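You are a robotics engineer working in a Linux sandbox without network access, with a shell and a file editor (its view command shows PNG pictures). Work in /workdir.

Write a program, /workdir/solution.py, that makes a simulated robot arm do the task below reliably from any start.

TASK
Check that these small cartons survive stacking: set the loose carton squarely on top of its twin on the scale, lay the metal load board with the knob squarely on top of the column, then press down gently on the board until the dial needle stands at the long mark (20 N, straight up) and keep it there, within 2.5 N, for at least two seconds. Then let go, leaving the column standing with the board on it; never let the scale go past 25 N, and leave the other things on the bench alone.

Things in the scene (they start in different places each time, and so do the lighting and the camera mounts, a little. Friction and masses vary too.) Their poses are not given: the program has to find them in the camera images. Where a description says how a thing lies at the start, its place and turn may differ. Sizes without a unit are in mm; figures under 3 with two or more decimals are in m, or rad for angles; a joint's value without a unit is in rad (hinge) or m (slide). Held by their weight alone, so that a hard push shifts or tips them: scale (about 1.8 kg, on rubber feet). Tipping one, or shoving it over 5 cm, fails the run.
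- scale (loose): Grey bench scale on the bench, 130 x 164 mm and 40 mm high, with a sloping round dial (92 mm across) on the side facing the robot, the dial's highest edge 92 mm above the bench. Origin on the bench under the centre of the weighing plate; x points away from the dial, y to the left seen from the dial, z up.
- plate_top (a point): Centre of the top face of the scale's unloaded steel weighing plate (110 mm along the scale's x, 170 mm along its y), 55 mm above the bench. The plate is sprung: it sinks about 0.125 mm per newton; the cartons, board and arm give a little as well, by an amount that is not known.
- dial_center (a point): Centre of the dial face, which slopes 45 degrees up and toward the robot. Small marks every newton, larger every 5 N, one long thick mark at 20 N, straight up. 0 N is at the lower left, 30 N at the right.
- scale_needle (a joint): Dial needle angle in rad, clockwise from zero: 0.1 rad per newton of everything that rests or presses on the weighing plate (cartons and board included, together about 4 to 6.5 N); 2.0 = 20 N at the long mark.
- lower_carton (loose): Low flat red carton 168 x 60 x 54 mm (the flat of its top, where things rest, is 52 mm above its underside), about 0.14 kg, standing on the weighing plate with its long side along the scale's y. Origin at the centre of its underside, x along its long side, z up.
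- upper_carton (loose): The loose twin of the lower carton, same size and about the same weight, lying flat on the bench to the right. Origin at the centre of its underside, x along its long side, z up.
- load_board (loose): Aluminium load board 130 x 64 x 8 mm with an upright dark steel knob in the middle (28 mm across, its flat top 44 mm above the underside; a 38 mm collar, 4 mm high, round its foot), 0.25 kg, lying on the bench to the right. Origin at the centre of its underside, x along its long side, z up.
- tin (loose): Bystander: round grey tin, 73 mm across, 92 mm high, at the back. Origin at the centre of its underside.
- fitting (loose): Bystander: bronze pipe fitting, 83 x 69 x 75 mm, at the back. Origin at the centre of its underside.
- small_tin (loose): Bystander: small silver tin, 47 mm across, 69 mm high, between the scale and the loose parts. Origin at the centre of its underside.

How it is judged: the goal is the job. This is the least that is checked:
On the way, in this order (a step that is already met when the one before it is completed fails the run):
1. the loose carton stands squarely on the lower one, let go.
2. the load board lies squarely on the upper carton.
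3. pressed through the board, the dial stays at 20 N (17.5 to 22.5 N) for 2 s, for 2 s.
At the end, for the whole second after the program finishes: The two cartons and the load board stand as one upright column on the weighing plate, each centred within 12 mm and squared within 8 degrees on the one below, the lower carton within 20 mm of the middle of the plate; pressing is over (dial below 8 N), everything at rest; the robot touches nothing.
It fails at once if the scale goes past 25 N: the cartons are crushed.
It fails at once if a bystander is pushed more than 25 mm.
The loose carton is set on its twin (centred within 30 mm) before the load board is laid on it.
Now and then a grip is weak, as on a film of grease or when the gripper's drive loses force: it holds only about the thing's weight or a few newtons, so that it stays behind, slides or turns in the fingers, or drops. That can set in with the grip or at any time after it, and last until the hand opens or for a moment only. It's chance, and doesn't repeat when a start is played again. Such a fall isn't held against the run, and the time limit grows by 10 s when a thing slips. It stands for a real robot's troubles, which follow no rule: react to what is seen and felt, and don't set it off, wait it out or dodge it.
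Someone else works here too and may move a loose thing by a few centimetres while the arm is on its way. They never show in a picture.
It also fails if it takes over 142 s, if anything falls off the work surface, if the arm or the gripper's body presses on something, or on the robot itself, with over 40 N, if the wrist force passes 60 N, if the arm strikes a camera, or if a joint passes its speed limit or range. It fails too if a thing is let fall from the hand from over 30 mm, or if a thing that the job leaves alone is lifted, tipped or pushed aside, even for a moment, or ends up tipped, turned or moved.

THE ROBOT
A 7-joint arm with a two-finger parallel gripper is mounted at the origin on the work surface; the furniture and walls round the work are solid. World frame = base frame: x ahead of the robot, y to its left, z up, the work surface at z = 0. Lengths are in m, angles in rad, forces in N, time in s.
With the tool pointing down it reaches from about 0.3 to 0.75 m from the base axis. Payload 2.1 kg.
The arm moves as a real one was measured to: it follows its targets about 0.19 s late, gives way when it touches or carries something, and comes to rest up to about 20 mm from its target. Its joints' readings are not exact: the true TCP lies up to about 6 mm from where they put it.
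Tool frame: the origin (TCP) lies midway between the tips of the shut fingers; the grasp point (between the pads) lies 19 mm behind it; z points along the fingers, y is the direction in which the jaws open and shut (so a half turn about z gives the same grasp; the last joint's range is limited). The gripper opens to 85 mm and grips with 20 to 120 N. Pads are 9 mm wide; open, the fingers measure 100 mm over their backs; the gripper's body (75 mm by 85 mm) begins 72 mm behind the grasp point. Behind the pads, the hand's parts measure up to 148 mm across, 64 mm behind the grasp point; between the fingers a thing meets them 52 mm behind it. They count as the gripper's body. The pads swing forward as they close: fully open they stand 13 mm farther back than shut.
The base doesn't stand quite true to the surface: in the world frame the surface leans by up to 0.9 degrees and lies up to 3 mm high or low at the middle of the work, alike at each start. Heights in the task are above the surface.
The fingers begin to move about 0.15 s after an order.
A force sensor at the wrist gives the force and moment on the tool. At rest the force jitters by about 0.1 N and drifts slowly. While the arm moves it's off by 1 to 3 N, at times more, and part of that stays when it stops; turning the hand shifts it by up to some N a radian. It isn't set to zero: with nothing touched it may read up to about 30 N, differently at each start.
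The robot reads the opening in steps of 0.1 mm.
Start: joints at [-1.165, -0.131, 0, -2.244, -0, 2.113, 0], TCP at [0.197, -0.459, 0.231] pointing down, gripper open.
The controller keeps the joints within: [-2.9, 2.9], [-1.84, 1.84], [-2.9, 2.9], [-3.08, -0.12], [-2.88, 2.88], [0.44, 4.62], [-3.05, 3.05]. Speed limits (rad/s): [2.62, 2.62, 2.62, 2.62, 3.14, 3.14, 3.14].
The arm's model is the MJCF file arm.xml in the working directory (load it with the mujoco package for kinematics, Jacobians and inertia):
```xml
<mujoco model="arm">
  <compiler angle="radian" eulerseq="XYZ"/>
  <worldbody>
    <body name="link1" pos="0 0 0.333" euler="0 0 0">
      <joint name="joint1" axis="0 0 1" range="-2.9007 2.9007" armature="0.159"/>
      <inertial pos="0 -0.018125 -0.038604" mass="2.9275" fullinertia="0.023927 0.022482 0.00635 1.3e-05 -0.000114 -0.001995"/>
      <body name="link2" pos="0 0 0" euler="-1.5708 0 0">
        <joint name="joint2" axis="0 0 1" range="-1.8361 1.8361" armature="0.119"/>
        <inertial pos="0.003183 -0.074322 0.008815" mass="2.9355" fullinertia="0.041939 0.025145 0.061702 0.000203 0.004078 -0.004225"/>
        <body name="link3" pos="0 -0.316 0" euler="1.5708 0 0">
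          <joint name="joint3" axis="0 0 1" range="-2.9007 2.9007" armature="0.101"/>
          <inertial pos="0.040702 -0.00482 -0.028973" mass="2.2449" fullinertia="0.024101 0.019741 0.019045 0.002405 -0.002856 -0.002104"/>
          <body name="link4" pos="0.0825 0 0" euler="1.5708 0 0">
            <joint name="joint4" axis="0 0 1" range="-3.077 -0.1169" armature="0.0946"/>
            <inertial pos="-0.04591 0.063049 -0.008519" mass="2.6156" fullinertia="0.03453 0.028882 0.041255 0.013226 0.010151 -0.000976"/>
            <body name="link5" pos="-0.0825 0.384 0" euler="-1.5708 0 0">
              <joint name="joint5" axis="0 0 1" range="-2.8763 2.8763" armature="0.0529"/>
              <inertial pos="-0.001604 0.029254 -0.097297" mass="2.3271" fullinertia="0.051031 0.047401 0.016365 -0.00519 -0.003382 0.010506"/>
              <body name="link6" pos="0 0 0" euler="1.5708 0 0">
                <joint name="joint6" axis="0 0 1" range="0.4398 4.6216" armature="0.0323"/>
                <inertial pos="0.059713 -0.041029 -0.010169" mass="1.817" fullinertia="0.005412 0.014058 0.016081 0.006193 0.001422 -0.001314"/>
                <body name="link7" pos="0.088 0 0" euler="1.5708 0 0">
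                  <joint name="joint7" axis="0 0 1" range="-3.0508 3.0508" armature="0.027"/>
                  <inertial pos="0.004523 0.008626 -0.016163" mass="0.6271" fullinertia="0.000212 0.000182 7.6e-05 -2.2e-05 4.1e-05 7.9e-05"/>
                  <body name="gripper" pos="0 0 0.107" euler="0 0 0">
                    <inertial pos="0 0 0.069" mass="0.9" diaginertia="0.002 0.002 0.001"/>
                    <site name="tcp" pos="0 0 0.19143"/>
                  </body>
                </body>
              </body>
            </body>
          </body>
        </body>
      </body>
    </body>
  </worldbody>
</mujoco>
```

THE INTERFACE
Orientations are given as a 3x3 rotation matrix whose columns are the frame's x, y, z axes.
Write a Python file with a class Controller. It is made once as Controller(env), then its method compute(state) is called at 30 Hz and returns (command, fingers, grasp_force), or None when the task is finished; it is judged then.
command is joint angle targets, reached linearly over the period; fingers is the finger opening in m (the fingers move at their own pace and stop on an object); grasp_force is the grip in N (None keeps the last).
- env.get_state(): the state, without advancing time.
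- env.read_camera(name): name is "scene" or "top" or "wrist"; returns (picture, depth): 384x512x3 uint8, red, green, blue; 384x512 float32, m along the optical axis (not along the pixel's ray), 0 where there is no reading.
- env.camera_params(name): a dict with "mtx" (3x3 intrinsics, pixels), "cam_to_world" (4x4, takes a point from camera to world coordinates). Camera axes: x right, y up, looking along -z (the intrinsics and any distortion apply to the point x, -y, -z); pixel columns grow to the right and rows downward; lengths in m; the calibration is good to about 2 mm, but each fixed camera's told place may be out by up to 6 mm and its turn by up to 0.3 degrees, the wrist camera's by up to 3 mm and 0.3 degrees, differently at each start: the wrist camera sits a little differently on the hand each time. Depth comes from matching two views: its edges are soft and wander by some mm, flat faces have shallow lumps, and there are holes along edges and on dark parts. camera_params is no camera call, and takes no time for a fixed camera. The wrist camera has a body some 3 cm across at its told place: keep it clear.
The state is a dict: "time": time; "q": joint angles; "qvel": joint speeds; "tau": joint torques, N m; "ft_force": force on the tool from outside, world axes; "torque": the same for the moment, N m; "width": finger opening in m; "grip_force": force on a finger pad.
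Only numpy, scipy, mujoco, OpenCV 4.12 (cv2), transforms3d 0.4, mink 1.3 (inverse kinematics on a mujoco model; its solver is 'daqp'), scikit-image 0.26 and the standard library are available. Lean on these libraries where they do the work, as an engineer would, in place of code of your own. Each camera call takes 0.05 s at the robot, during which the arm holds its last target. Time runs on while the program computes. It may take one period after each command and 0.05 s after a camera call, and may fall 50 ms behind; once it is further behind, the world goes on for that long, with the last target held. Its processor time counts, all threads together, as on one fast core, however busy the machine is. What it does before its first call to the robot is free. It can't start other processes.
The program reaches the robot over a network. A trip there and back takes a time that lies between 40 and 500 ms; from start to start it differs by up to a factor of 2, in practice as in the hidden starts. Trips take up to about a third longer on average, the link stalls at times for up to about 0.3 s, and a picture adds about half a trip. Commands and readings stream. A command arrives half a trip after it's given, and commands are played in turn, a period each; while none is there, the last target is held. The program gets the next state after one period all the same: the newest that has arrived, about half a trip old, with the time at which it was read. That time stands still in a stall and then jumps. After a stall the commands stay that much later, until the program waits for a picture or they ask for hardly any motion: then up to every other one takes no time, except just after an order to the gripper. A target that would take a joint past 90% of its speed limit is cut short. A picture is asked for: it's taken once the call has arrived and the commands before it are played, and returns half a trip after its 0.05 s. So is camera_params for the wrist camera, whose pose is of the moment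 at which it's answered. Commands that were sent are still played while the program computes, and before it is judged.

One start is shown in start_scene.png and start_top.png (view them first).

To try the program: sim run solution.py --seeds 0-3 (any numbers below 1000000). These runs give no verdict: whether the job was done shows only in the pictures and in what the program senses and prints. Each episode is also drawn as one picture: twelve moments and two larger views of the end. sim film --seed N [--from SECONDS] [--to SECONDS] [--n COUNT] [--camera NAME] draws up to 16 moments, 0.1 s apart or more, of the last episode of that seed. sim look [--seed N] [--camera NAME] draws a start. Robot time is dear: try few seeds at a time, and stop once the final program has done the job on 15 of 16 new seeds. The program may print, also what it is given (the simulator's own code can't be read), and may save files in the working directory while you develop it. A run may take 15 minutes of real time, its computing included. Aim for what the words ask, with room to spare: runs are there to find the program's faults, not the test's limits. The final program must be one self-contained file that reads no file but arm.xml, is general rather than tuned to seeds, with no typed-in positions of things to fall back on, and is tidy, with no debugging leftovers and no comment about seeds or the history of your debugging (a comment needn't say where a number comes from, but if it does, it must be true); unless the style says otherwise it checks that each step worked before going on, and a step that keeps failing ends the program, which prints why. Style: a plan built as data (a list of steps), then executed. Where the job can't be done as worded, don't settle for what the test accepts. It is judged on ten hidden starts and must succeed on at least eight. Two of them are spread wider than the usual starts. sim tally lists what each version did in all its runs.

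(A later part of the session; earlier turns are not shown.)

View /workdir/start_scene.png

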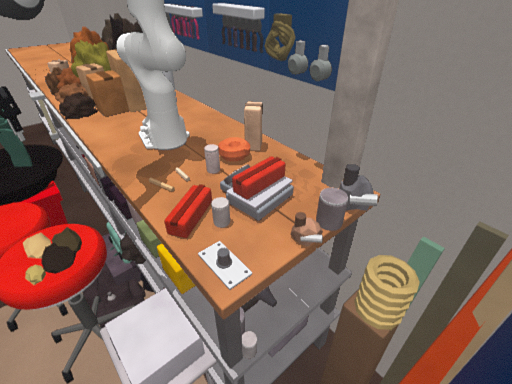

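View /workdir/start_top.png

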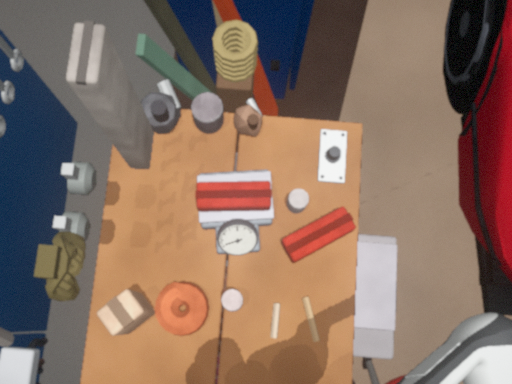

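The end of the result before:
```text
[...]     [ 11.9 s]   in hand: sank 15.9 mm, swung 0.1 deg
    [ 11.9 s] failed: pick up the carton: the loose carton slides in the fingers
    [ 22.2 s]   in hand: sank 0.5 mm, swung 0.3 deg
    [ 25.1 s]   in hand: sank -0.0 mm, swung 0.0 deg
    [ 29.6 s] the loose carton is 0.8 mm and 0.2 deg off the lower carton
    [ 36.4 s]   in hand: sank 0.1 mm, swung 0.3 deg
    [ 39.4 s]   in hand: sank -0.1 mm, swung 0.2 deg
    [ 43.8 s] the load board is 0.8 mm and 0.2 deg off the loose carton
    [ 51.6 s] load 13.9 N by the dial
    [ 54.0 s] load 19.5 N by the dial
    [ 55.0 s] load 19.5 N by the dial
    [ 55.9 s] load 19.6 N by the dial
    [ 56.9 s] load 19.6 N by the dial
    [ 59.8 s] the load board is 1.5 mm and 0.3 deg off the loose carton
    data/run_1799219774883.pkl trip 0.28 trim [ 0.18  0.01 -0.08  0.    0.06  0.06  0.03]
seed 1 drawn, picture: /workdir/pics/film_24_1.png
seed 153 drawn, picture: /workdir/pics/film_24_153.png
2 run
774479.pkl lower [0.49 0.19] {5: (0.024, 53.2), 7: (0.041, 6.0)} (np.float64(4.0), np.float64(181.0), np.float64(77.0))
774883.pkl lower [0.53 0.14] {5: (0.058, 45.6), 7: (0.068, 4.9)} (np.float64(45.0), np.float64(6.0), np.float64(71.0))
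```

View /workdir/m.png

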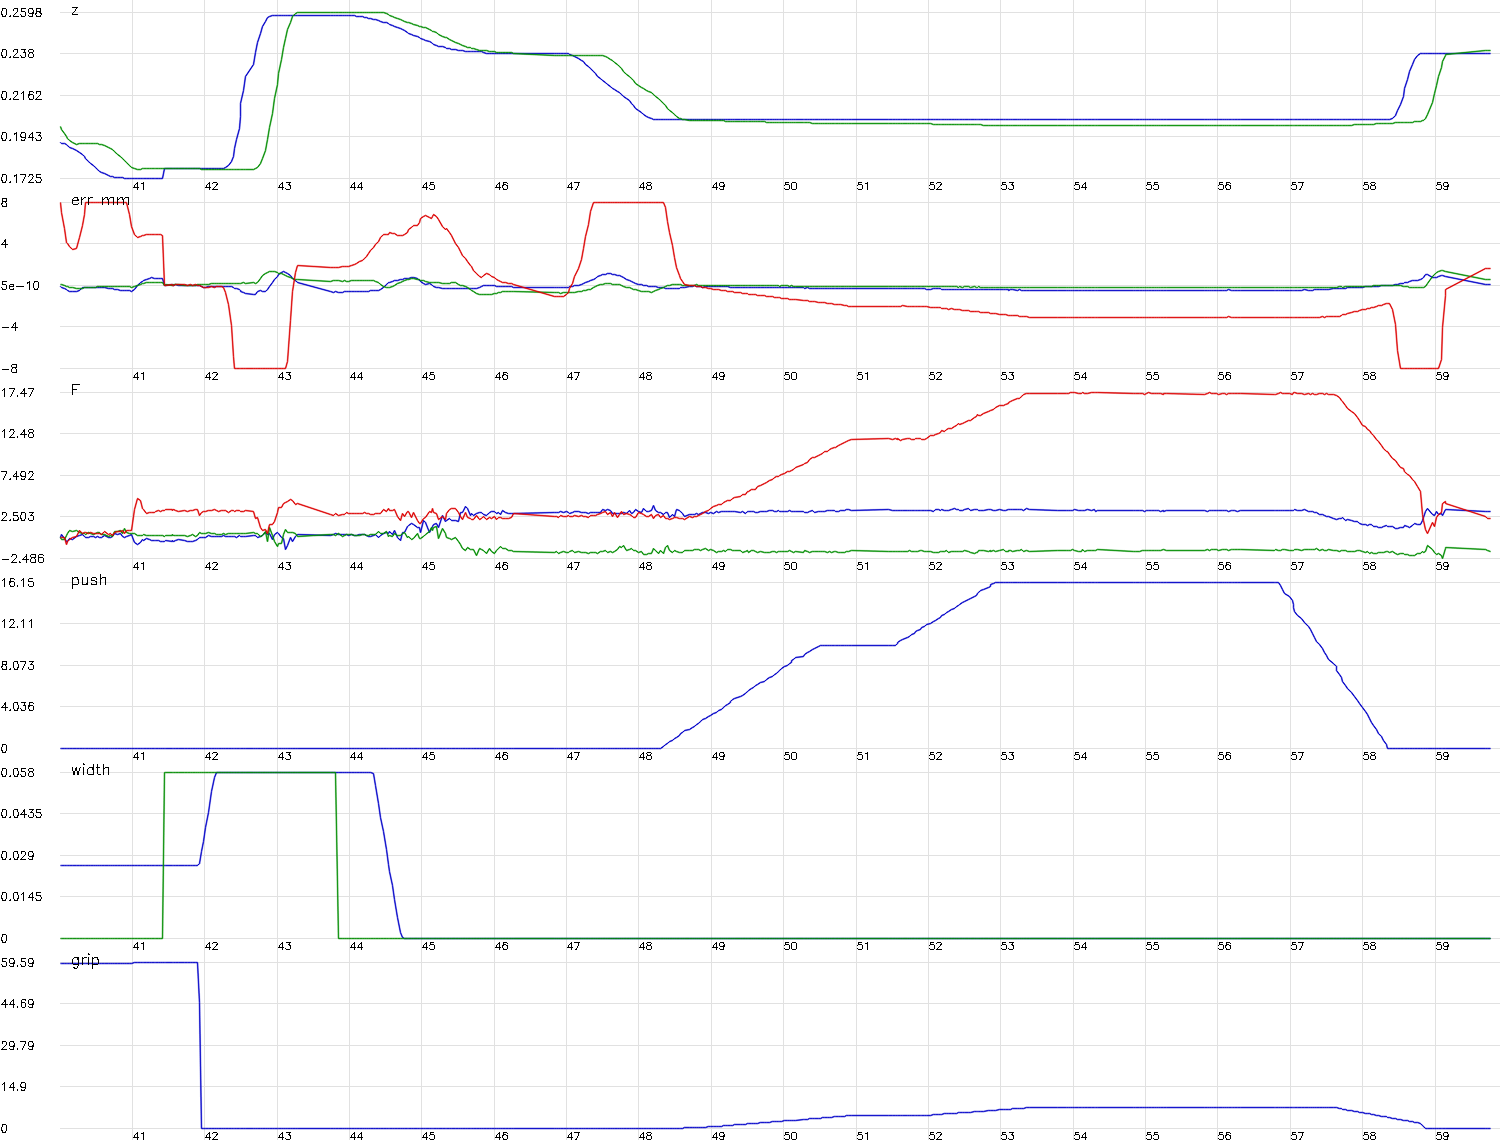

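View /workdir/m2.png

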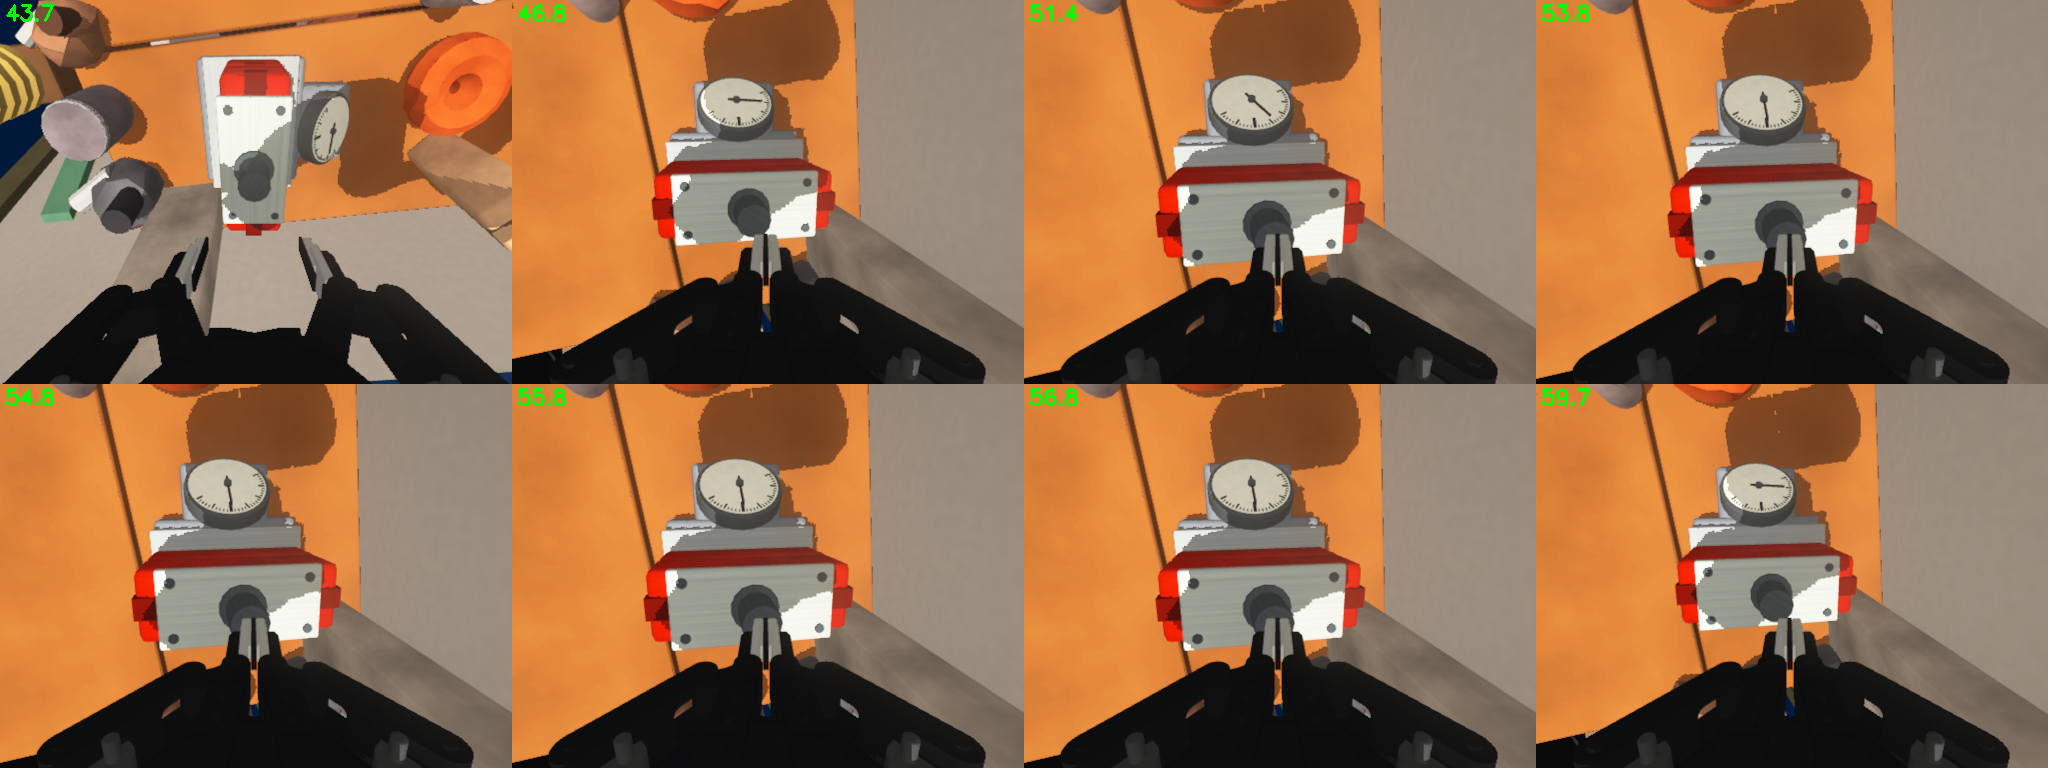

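```bash
cd /workdir; python -m pyflakes solution.py 2>&1 | head; awk 'length>110' solution.py; md5sum solution.py; sim run solution.py --seeds 5000-5007 > f1.txt 2>&1; grep -v "done: \(find\|meas\|pick\|stack\|check\|lay\|press\)" f1.txt
```

```text
cbd999835e49cbdeec354f3888cf0128  solution.py
seed 5000: ran (57.97 s, 0.06 s of it while the program computed)
  peaks (forces smoothed over 0.04 s; joint_speed as a share of its limit): {'wrist_N': 14.33, 'joint_speed': 0.48}; upsets: ['upper_carton was moved 32 mm at 2.7 s']
  printed:
    [ 23.6 s] the loose carton is 0.4 mm and 0.6 deg off the lower carton
    [ 39.3 s] the load board is 1.0 mm and 0.5 deg off the loose carton
    [ 47.3 s] load 16.7 N by the dial
    [ 49.4 s] load 19.4 N by the dial
    [ 50.6 s] load 19.5 N by the dial
    [ 51.8 s] load 19.5 N by the dial
    [ 53.1 s] load 19.3 N by the dial
    [ 56.2 s] the load board is 1.0 mm and 0.2 deg off the loose carton
    [ 56.2 s] done: let go and check the column
seed 5001: ran (69.33 s, 0.06 s of it while the program computed)
  peaks (forces smoothed over 0.04 s; joint_speed as a share of its limit): {'wrist_N': 14.9, 'joint_speed': 0.5}
  printed:
    [ 13.4 s] failed: pick up the carton: the grip on the loose carton is weak
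    [ 31.4 s] the loose carton is 1.2 mm and 0.1 deg off the lower carton
    [ 50.4 s] the load board is 1.4 mm and 0.3 deg off the loose carton
    [ 58.4 s] load 15.3 N by the dial
    [ 60.7 s] load 19.5 N by the dial
    [ 62.0 s] load 19.5 N by the dial
    [ 63.2 s] load 19.5 N by the dial
    [ 64.5 s] load 19.4 N by the dial
    [ 67.6 s] the load board is 3.7 mm and 0.7 deg off the loose carton
    [ 67.6 s] done: let go and check the column
seed 5002: ran (59.82 s, 0.05 s of it while the program computed)
  peaks (forces smoothed over 0.04 s; joint_speed as a share of its limit): {'wrist_N': 14.74, 'joint_speed': 0.5}; upsets: ['upper_carton was moved 31 mm at 6.5 s']
  printed:
    [ 23.9 s] the loose carton is 0.8 mm and 0.4 deg off the lower carton
    [ 40.3 s] the load board is 1.0 mm and 0.0 deg off the loose carton
    [ 48.5 s] load 15.7 N by the dial
    [ 50.9 s] load 19.8 N by the dial
    [ 52.2 s] load 19.8 N by the dial
    [ 53.6 s] load 19.9 N by the dial
    [ 54.9 s] load 19.8 N by the dial
    [ 57.9 s] the load board is 3.4 mm and 0.2 deg off the loose carton
    [ 57.9 s] done: let go and check the column
seed 5003: ran (55.4 s, 0.06 s of it while the program computed)
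  peaks (forces smoothed over 0.04 s; joint_speed as a share of its limit): {'wrist_N': 14.87, 'joint_speed': 0.5}; upsets: ['upper_carton was moved 25 mm at 2.8 s']
  printed:
    [ 16.1 s] the lower carton may have moved: looking at it from the side
    [ 23.9 s] the loose carton is 0.3 mm and 0.2 deg off the lower carton
    [ 38.2 s] the load board is 0.9 mm and 0.4 deg off the loose carton
    [ 45.7 s] load 15.1 N by the dial
    [ 47.9 s] load 19.8 N by the dial
    [ 48.9 s] load 19.7 N by the dial
    [ 49.9 s] load 19.8 N by the dial
    [ 51.0 s] load 19.8 N by the dial
    [ 53.8 s] the load board is 1.7 mm and 0.2 deg off the loose carton
    [ 53.8 s] done: let go and check the column
seed 5004: ran (53.44 s, 0.05 s of it while the program computed)
  peaks (forces smoothed over 0.04 s; joint_speed as a share of its limit): {'wrist_N': 14.78, 'joint_speed': 0.5}
  printed:
    [ 20.7 s] the loose carton is 1.4 mm and 0.0 deg off the lower carton
    [ 35.6 s] the load board is 1.3 mm and 0.0 deg off the loose carton
    [ 43.3 s] load 14.0 N by the dial
    [ 45.8 s] load 19.6 N by the dial
    [ 46.8 s] load 19.5 N by the dial
    [ 47.9 s] load 19.6 N by the dial
    [ 48.9 s] load 19.4 N by the dial
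    [ 51.9 s] the load board is 3.0 mm and 0.2 deg off the loose carton
    [ 51.9 s] done: let go and check the column
seed 5005: ran (56.58 s, 0.06 s of it while the program computed)
  peaks (forces smoothed over 0.04 s; joint_speed as a share of its limit): {'wrist_N': 13.99, 'joint_speed': 0.53}
  printed:
    [ 21.9 s] the loose carton is 1.0 mm and 0.2 deg off the lower carton
    [ 37.4 s] the load board is 1.4 mm and 0.2 deg off the loose carton
    [ 45.4 s] load 15.0 N by the dial
    [ 47.9 s] load 19.7 N by the dial
    [ 49.1 s] load 19.6 N by the dial
    [ 50.3 s] load 19.6 N by the dial
    [ 51.6 s] load 19.8 N by the dial
    [ 54.7 s] the load board is 4.4 mm and 0.1 deg off the loose carton
    [ 54.7 s] done: let go and check the column
seed 5006: ran (62.73 s, 0.06 s of it while the program computed)
  peaks (forces smoothed over 0.04 s; joint_speed as a share of its limit): {'wrist_N': 14.4, 'joint_speed': 0.5}
  printed:
    [ 25.2 s] the loose carton is 1.2 mm and 0.0 deg off the lower carton
    [ 42.5 s] the load board is 1.4 mm and 0.3 deg off the loose carton
    [ 51.0 s] load 14.6 N by the dial
    [ 53.6 s] load 19.6 N by the dial
    [ 55.0 s] load 19.5 N by the dial
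    [ 56.4 s] load 19.7 N by the dial
    [ 57.7 s] load 19.7 N by the dial
    [ 61.0 s] the load board is 0.7 mm and 0.4 deg off the loose carton
    [ 61.0 s] done: let go and check the column
seed 5007: ran (60.96 s, 0.06 s of it while the program computed)
  peaks (forces smoothed over 0.04 s; joint_speed as a share of its limit): {'wrist_N': 14.96, 'joint_speed': 0.5}
  printed:
    [ 23.3 s] the loose carton is 0.9 mm and 0.5 deg off the lower carton
    [ 40.9 s] the load board is 1.2 mm and 0.7 deg off the loose carton
    [ 49.4 s] load 15.6 N by the dial
    [ 51.8 s] load 19.8 N by the dial
    [ 53.2 s] load 19.7 N by the dial
    [ 54.5 s] load 19.8 N by the dial
    [ 55.9 s] load 19.6 N by the dial
    [ 59.2 s] the load board is 3.0 mm and 0.5 deg off the loose carton
    [ 59.2 s] done: let go and check the column
seed 5000 drawn, picture: /workdir/pics/film_32_5000.png
seed 5001 drawn, picture: /workdir/pics/film_32_5001.png
seed 5002 drawn, picture: /workdir/pics/film_32_5002.png
seed 5003 drawn, picture: /workdir/pics/film_32_5003.png
seed 5004 drawn, picture: /workdir/pics/film_32_5004.png
seed 5005 drawn, picture: /workdir/pics/film_32_5005.png
seed 5006 drawn, picture: /workdir/pics/film_32_5006.png
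seed 5007 drawn, picture: /workdir/pics/film_32_5007.png
8 run
```

```bash
cd /workdir; sim run solution.py --seeds 5008-5015 > f2.txt 2>&1; grep -v "done: \(find\|meas\|pick\|stack\|check\|lay\|press\)\|drawn" f2.txt; sim film --seed 5003 --from 7 --to 22 --n 16
```

```text
seed 5008: ran (56.53 s, 0.07 s of it while the program computed)
  peaks (forces smoothed over 0.04 s; joint_speed as a share of its limit): {'wrist_N': 14.99, 'joint_speed': 0.57}
  printed:
    [ 21.6 s] the loose carton is 0.9 mm and 0.4 deg off the lower carton
    [ 37.6 s] the load board is 0.8 mm and 0.3 deg off the loose carton
    [ 45.6 s] load 14.4 N by the dial
    [ 48.0 s] load 19.8 N by the dial
    [ 49.3 s] load 19.6 N by the dial
    [ 50.5 s] load 19.5 N by the dial
    [ 51.7 s] load 19.5 N by the dial
    [ 54.8 s] the load board is 1.8 mm and 0.3 deg off the loose carton
    [ 54.8 s] done: let go and check the column
seed 5009: ran (55.33 s, 0.06 s of it while the program computed)
  peaks (forces smoothed over 0.04 s; joint_speed as a share of its limit): {'wrist_N': 14.51, 'joint_speed': 0.54}; upsets: ['upper_carton was moved 29 mm at 3.3 s']
  printed:
    [ 23.2 s] the loose carton is 1.0 mm and 0.5 deg off the lower carton
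    [ 37.6 s] the load board is 1.9 mm and 0.1 deg off the loose carton
    [ 45.3 s] load 15.0 N by the dial
    [ 47.4 s] load 19.7 N by the dial
    [ 48.6 s] load 19.7 N by the dial
    [ 49.7 s] load 19.7 N by the dial
    [ 50.8 s] load 19.7 N by the dial
    [ 53.7 s] the load board is 3.5 mm and 0.6 deg off the loose carton
    [ 53.7 s] done: let go and check the column
seed 5010: ran (60.28 s, 0.07 s of it while the program computed)
  peaks (forces smoothed over 0.04 s; joint_speed as a share of its limit): {'wrist_N': 14.6, 'joint_speed': 0.59}; upsets: ['upper_carton was moved 34 mm at 6.5 s']
  printed:
    [ 23.6 s] the loose carton is 0.6 mm and 0.3 deg off the lower carton
    [ 40.7 s] the load board is 1.6 mm and 0.2 deg off the loose carton
    [ 48.8 s] load 14.6 N by the dial
    [ 51.4 s] load 19.5 N by the dial
    [ 52.7 s] load 19.6 N by the dial
    [ 54.1 s] load 19.7 N by the dial
    [ 55.3 s] load 19.5 N by the dial
    [ 58.5 s] the load board is 3.2 mm and 0.2 deg off the loose carton
    [ 58.5 s] done: let go and check the column
seed 5011: ran (52.49 s, 0.06 s of it while the program computed)
  peaks (forces smoothed over 0.04 s; joint_speed as a share of its limit): {'wrist_N': 14.1, 'joint_speed': 0.5}
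  printed:
    [ 19.8 s] the loose carton is 1.5 mm and 0.3 deg off the lower carton
    [ 34.7 s] the load board is 1.7 mm and 0.2 deg off the loose carton
    [ 42.4 s] load 15.2 N by the dial
    [ 44.6 s] load 19.7 N by the dial
    [ 45.8 s] load 19.7 N by the dial
    [ 46.8 s] load 19.6 N by the dial
    [ 47.9 s] load 19.8 N by the dial
    [ 50.9 s] the load board is 2.7 mm and 0.6 deg off the loose carton
    [ 50.9 s] done: let go and check the column
seed 5012: ran (52.07 s)
  peaks (forces smoothed over 0.04 s; joint_speed as a share of its limit): {'wrist_N': 14.92, 'joint_speed': 0.59}
  printed:
    [ 20.1 s] the loose carton is 0.4 mm and 0.2 deg off the lower carton
    [ 34.6 s] the load board is 0.4 mm and 0.2 deg off the loose carton
    [ 42.4 s] load 16.7 N by the dial
    [ 44.2 s] load 19.7 N by the dial
    [ 45.3 s] load 19.8 N by the dial
    [ 46.3 s] load 19.9 N by the dial
    [ 47.5 s] load 19.8 N by the dial
    [ 50.4 s] the load board is 1.0 mm and 0.1 deg off the loose carton
    [ 50.4 s] done: let go and check the column
seed 5013: ran (56.95 s)
  peaks (forces smoothed over 0.04 s; joint_speed as a share of its limit): {'wrist_N': 14.3, 'joint_speed': 0.5}; upsets: ['upper_carton was moved 25 mm at 2.7 s']
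  printed:
    [ 22.3 s] the loose carton is 0.5 mm and 0.0 deg off the lower carton
    [ 38.0 s] the load board is 1.6 mm and 0.2 deg off the loose carton
    [ 45.8 s] load 14.5 N by the dial
    [ 48.4 s] load 19.3 N by the dial
    [ 49.9 s] load 20.1 N by the dial
    [ 51.1 s] load 20.0 N by the dial
    [ 52.3 s] load 20.2 N by the dial
    [ 55.3 s] the load board is 1.8 mm and 0.1 deg off the loose carton
    [ 55.3 s] done: let go and check the column
seed 5014: ran (54.58 s, 0.05 s of it while the program computed)
  peaks (forces smoothed over 0.04 s; joint_speed as a share of its limit): {'wrist_N': 14.7, 'joint_speed': 0.56}
  printed:
    [ 22.5 s] the loose carton is 1.2 mm and 0.2 deg off the lower carton
    [ 37.0 s] the load board is 1.6 mm and 0.1 deg off the loose carton
    [ 44.5 s] load 14.1 N by the dial
    [ 47.0 s] load 19.5 N by the dial
    [ 48.0 s] load 19.4 N by the dial
    [ 48.9 s] load 19.5 N by the dial
    [ 50.0 s] load 19.5 N by the dial
    [ 53.0 s] the load board is 3.2 mm and 0.5 deg off the loose carton
    [ 53.0 s] done: let go and check the column
seed 5015: ran (53.63 s, 0.05 s of it while the program computed)
  peaks (forces smoothed over 0.04 s; joint_speed as a share of its limit): {'wrist_N': 14.86, 'joint_speed': 0.51}; upsets: ['upper_carton was moved 31 mm at 3.1 s']
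  printed:
    [ 21.4 s] the loose carton is 0.9 mm and 0.2 deg off the lower carton
    [ 35.4 s] the load board is 2.0 mm and 0.9 deg off the loose carton
    [ 43.2 s] load 13.6 N by the dial
    [ 45.6 s] load 19.6 N by the dial
    [ 46.7 s] load 19.5 N by the dial
    [ 47.6 s] load 19.4 N by the dial
    [ 49.1 s] load 20.1 N by the dial
    [ 52.0 s] the load board is 2.8 mm and 0.7 deg off the loose carton
    [ 52.0 s] done: let go and check the column
8 run
picture: /workdir/pics/part_2_5003.png
```

```bash
cd /workdir; python - <<'EOF'
import cv2,glob,numpy as np
T=[]
for s in range(5000,5016):
    im=cv2.imread(glob.glob(f'pics/film_*_{s}.png')[0])
    a=cv2.resize(im[60:180,80:230],(300,240)); b=cv2.resize(im[510:630,980:1130],(300,240)); c=cv2.resize(im[740:990,170:450],(268,240))
    t=np.hstack([a,b,c]); cv2.putText(t,str(s),(5,20),0,.7,(0,255,0),2); T.append(t)
cv2.imwrite('m.png',np.vstack([np.hstack(T[i:i+2]) for i in range(0,16,2)]))
EOF
sim tally; md5sum solution.py
```

View /workdir/m.png

View /workdir/pics/part_2_5003.png

```text
version 1, probe.py: 1 runs, on seeds 1; peak wrist force 1 N, highest fall 0 mm, largest shift of a thing to be left alone 0 mm
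version 2, dbg.py: 1 runs, on seeds 1; peak wrist force 15 N, highest fall 0 mm, largest shift of a thing to be left alone 0 mm
version 3, dbg.py: 6 runs, on seeds 2-7; peak wrist force 15 N, highest fall 0 mm, largest shift of a thing to be left alone 0 mm
version 4, dbg1.py: 3 runs, on seeds 11-13; peak wrist force 8 N, highest fall 20 mm, largest shift of a thing to be left alone 114 mm
version 5, dbg2.py: 1 runs, on seeds 20; peak wrist force 15 N, highest fall 14 mm, largest shift of a thing to be left alone 0 mm
version 6, dbg1.py: 4 runs, on seeds 11,13-15; peak wrist force 8 N, highest fall 99 mm, largest shift of a thing to be left alone 9 mm
version 7, dbg3.py: 1 runs, on seeds 16; peak wrist force 14 N, highest fall 0 mm, largest shift of a thing to be left alone 0 mm
version 8, dbg4.py: 1 runs, on seeds 17; peak wrist force 15 N, highest fall 10 mm, largest shift of a thing to be left alone 0 mm
version 9, dbg.py: 4 runs, on seeds 28,103,153,164; peak wrist force 15 N, highest fall 0 mm, largest shift of a thing to be left alone 0 mm
version 10, dbg.py: 2 runs, on seeds 1,153; peak wrist force 15 N, highest fall 0 mm, largest shift of a thing to be left alone 0 mm
version 11, solution.py as it stands: 16 runs, on seeds 5000-5015; peak wrist force 15 N, highest fall 0 mm, largest shift of a thing to be left alone 0 mm
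cbd999835e49cbdeec354f3888cf0128  solution.py
```

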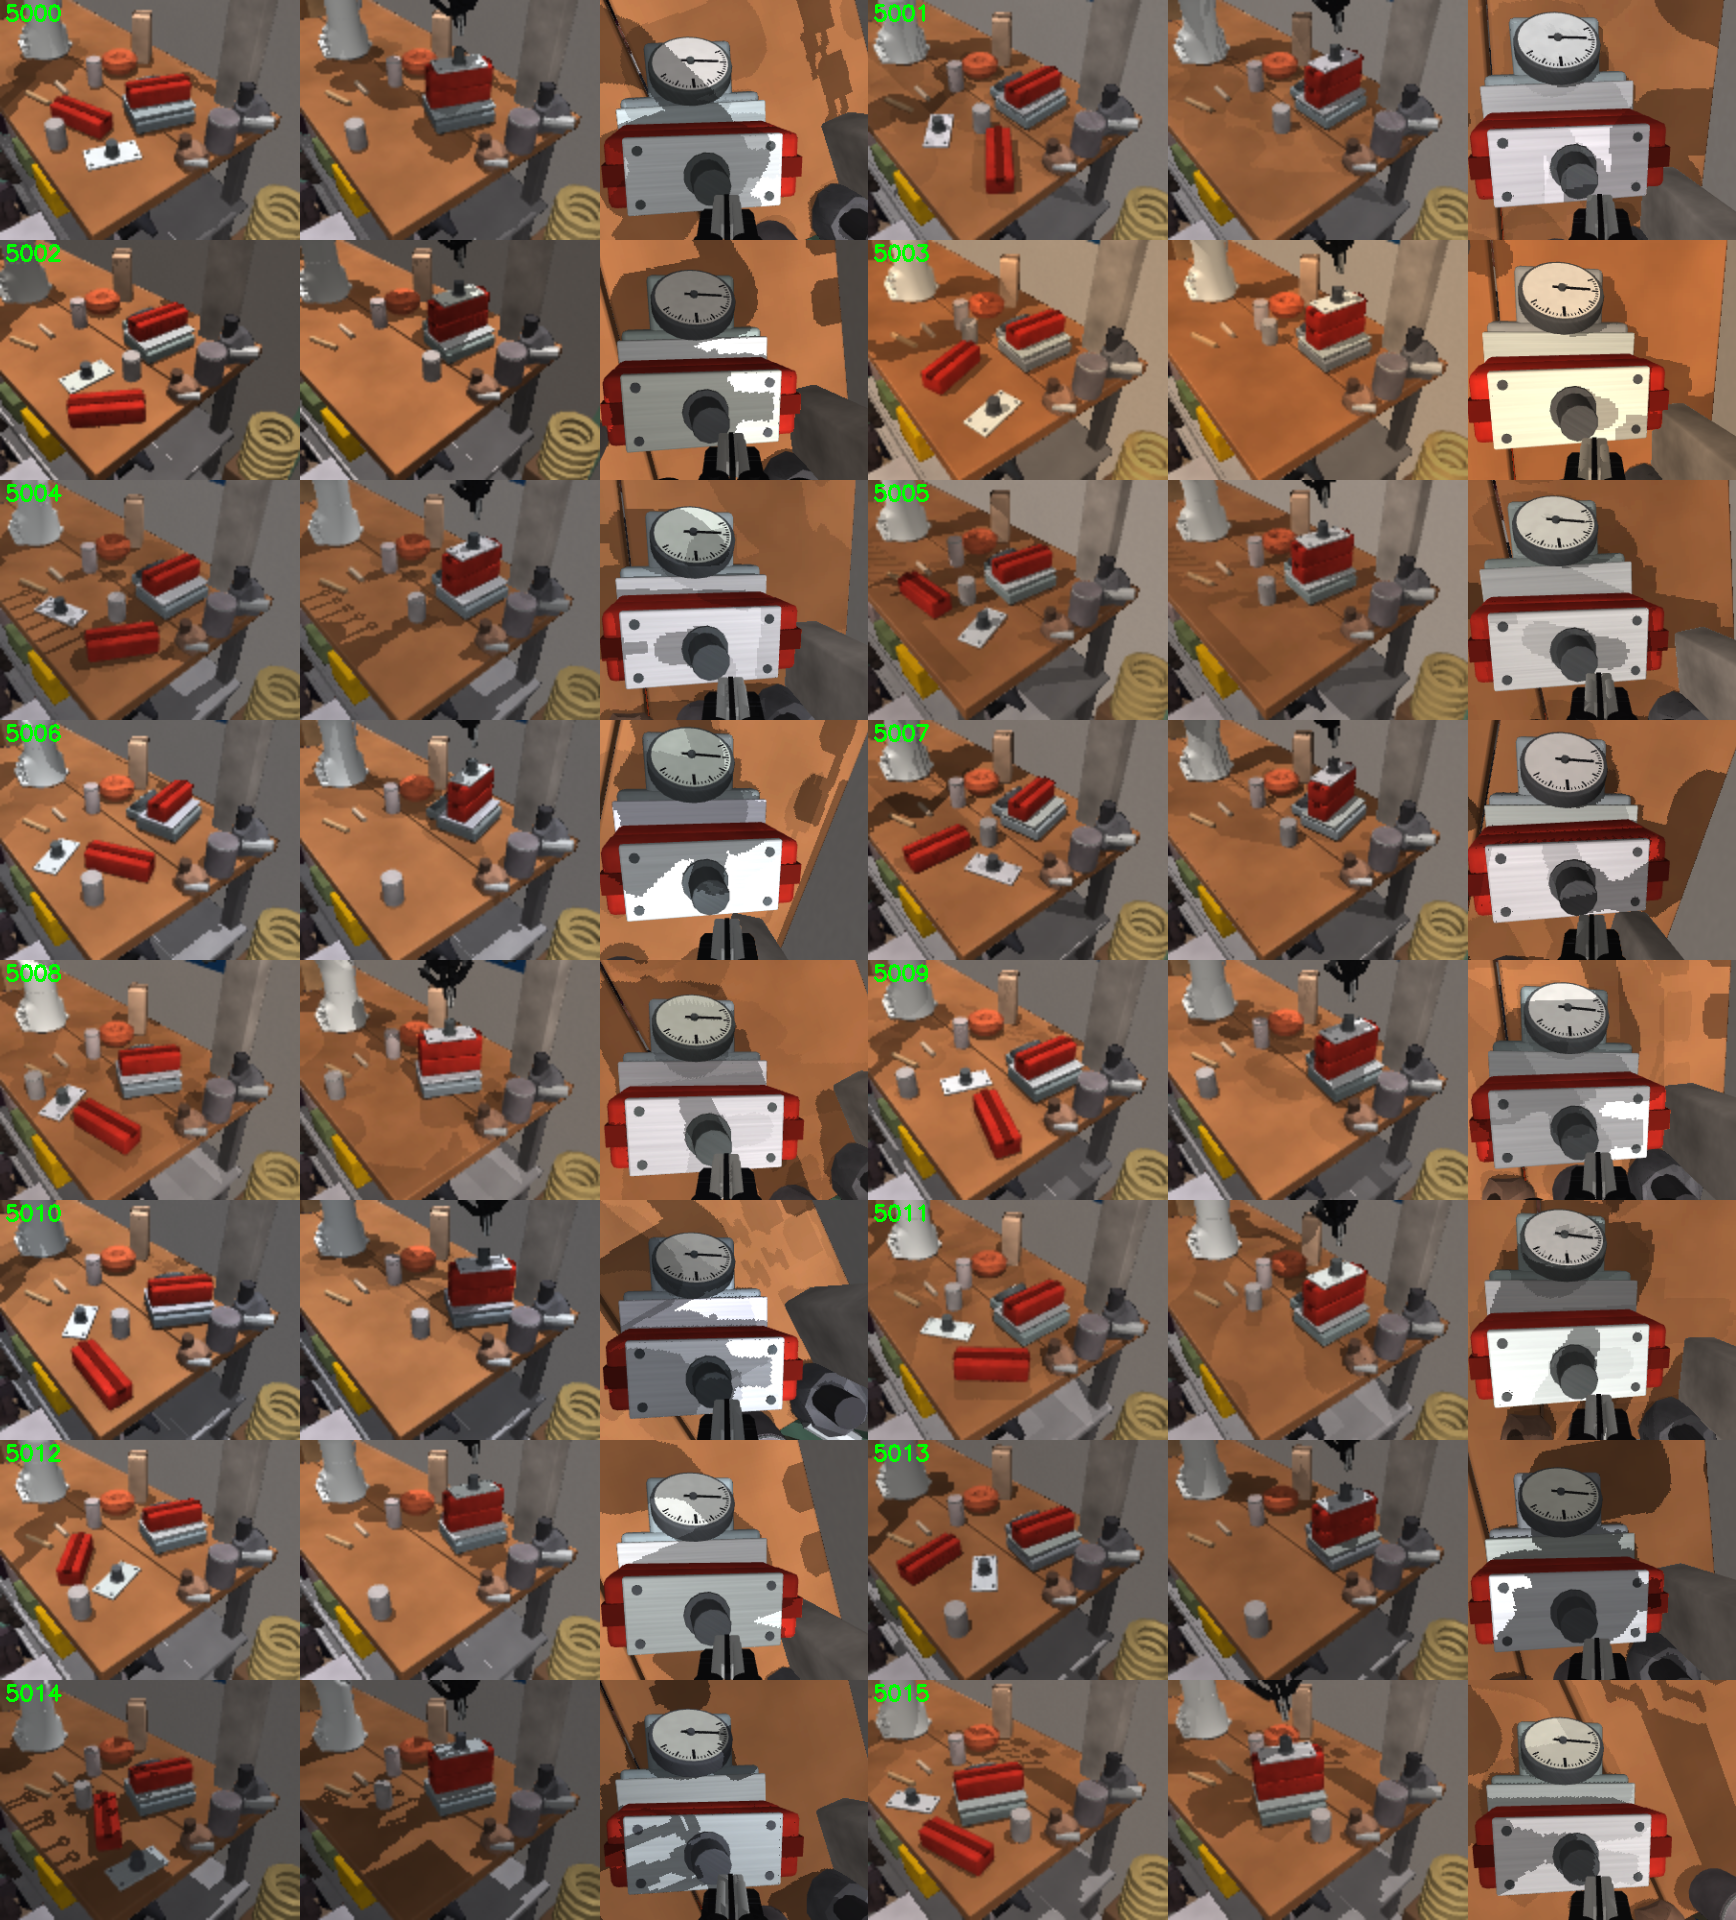

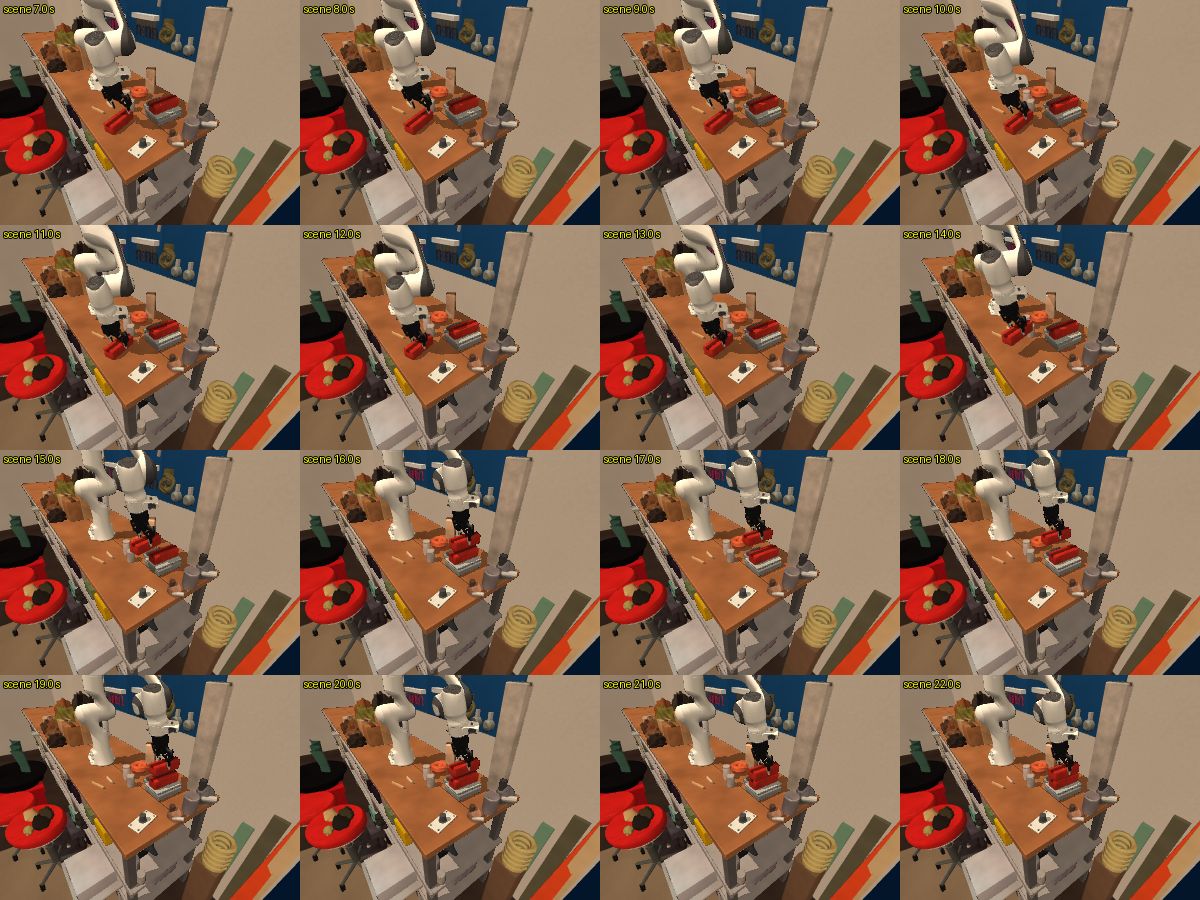

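```bash
cd /workdir; mkdir -p dev && mv probe.py armsim.py plot.py an.py mkdbg.py dbg*.py inj*.txt v*.py t?.py f?.txt m*.png data dev/; rm -rf __pycache__; ls; md5sum solution.py
```

```text
arm.xml
dev
pics
solution.py
start_scene.png
start_top.png
cbd999835e49cbdeec354f3888cf0128  solution.py
```

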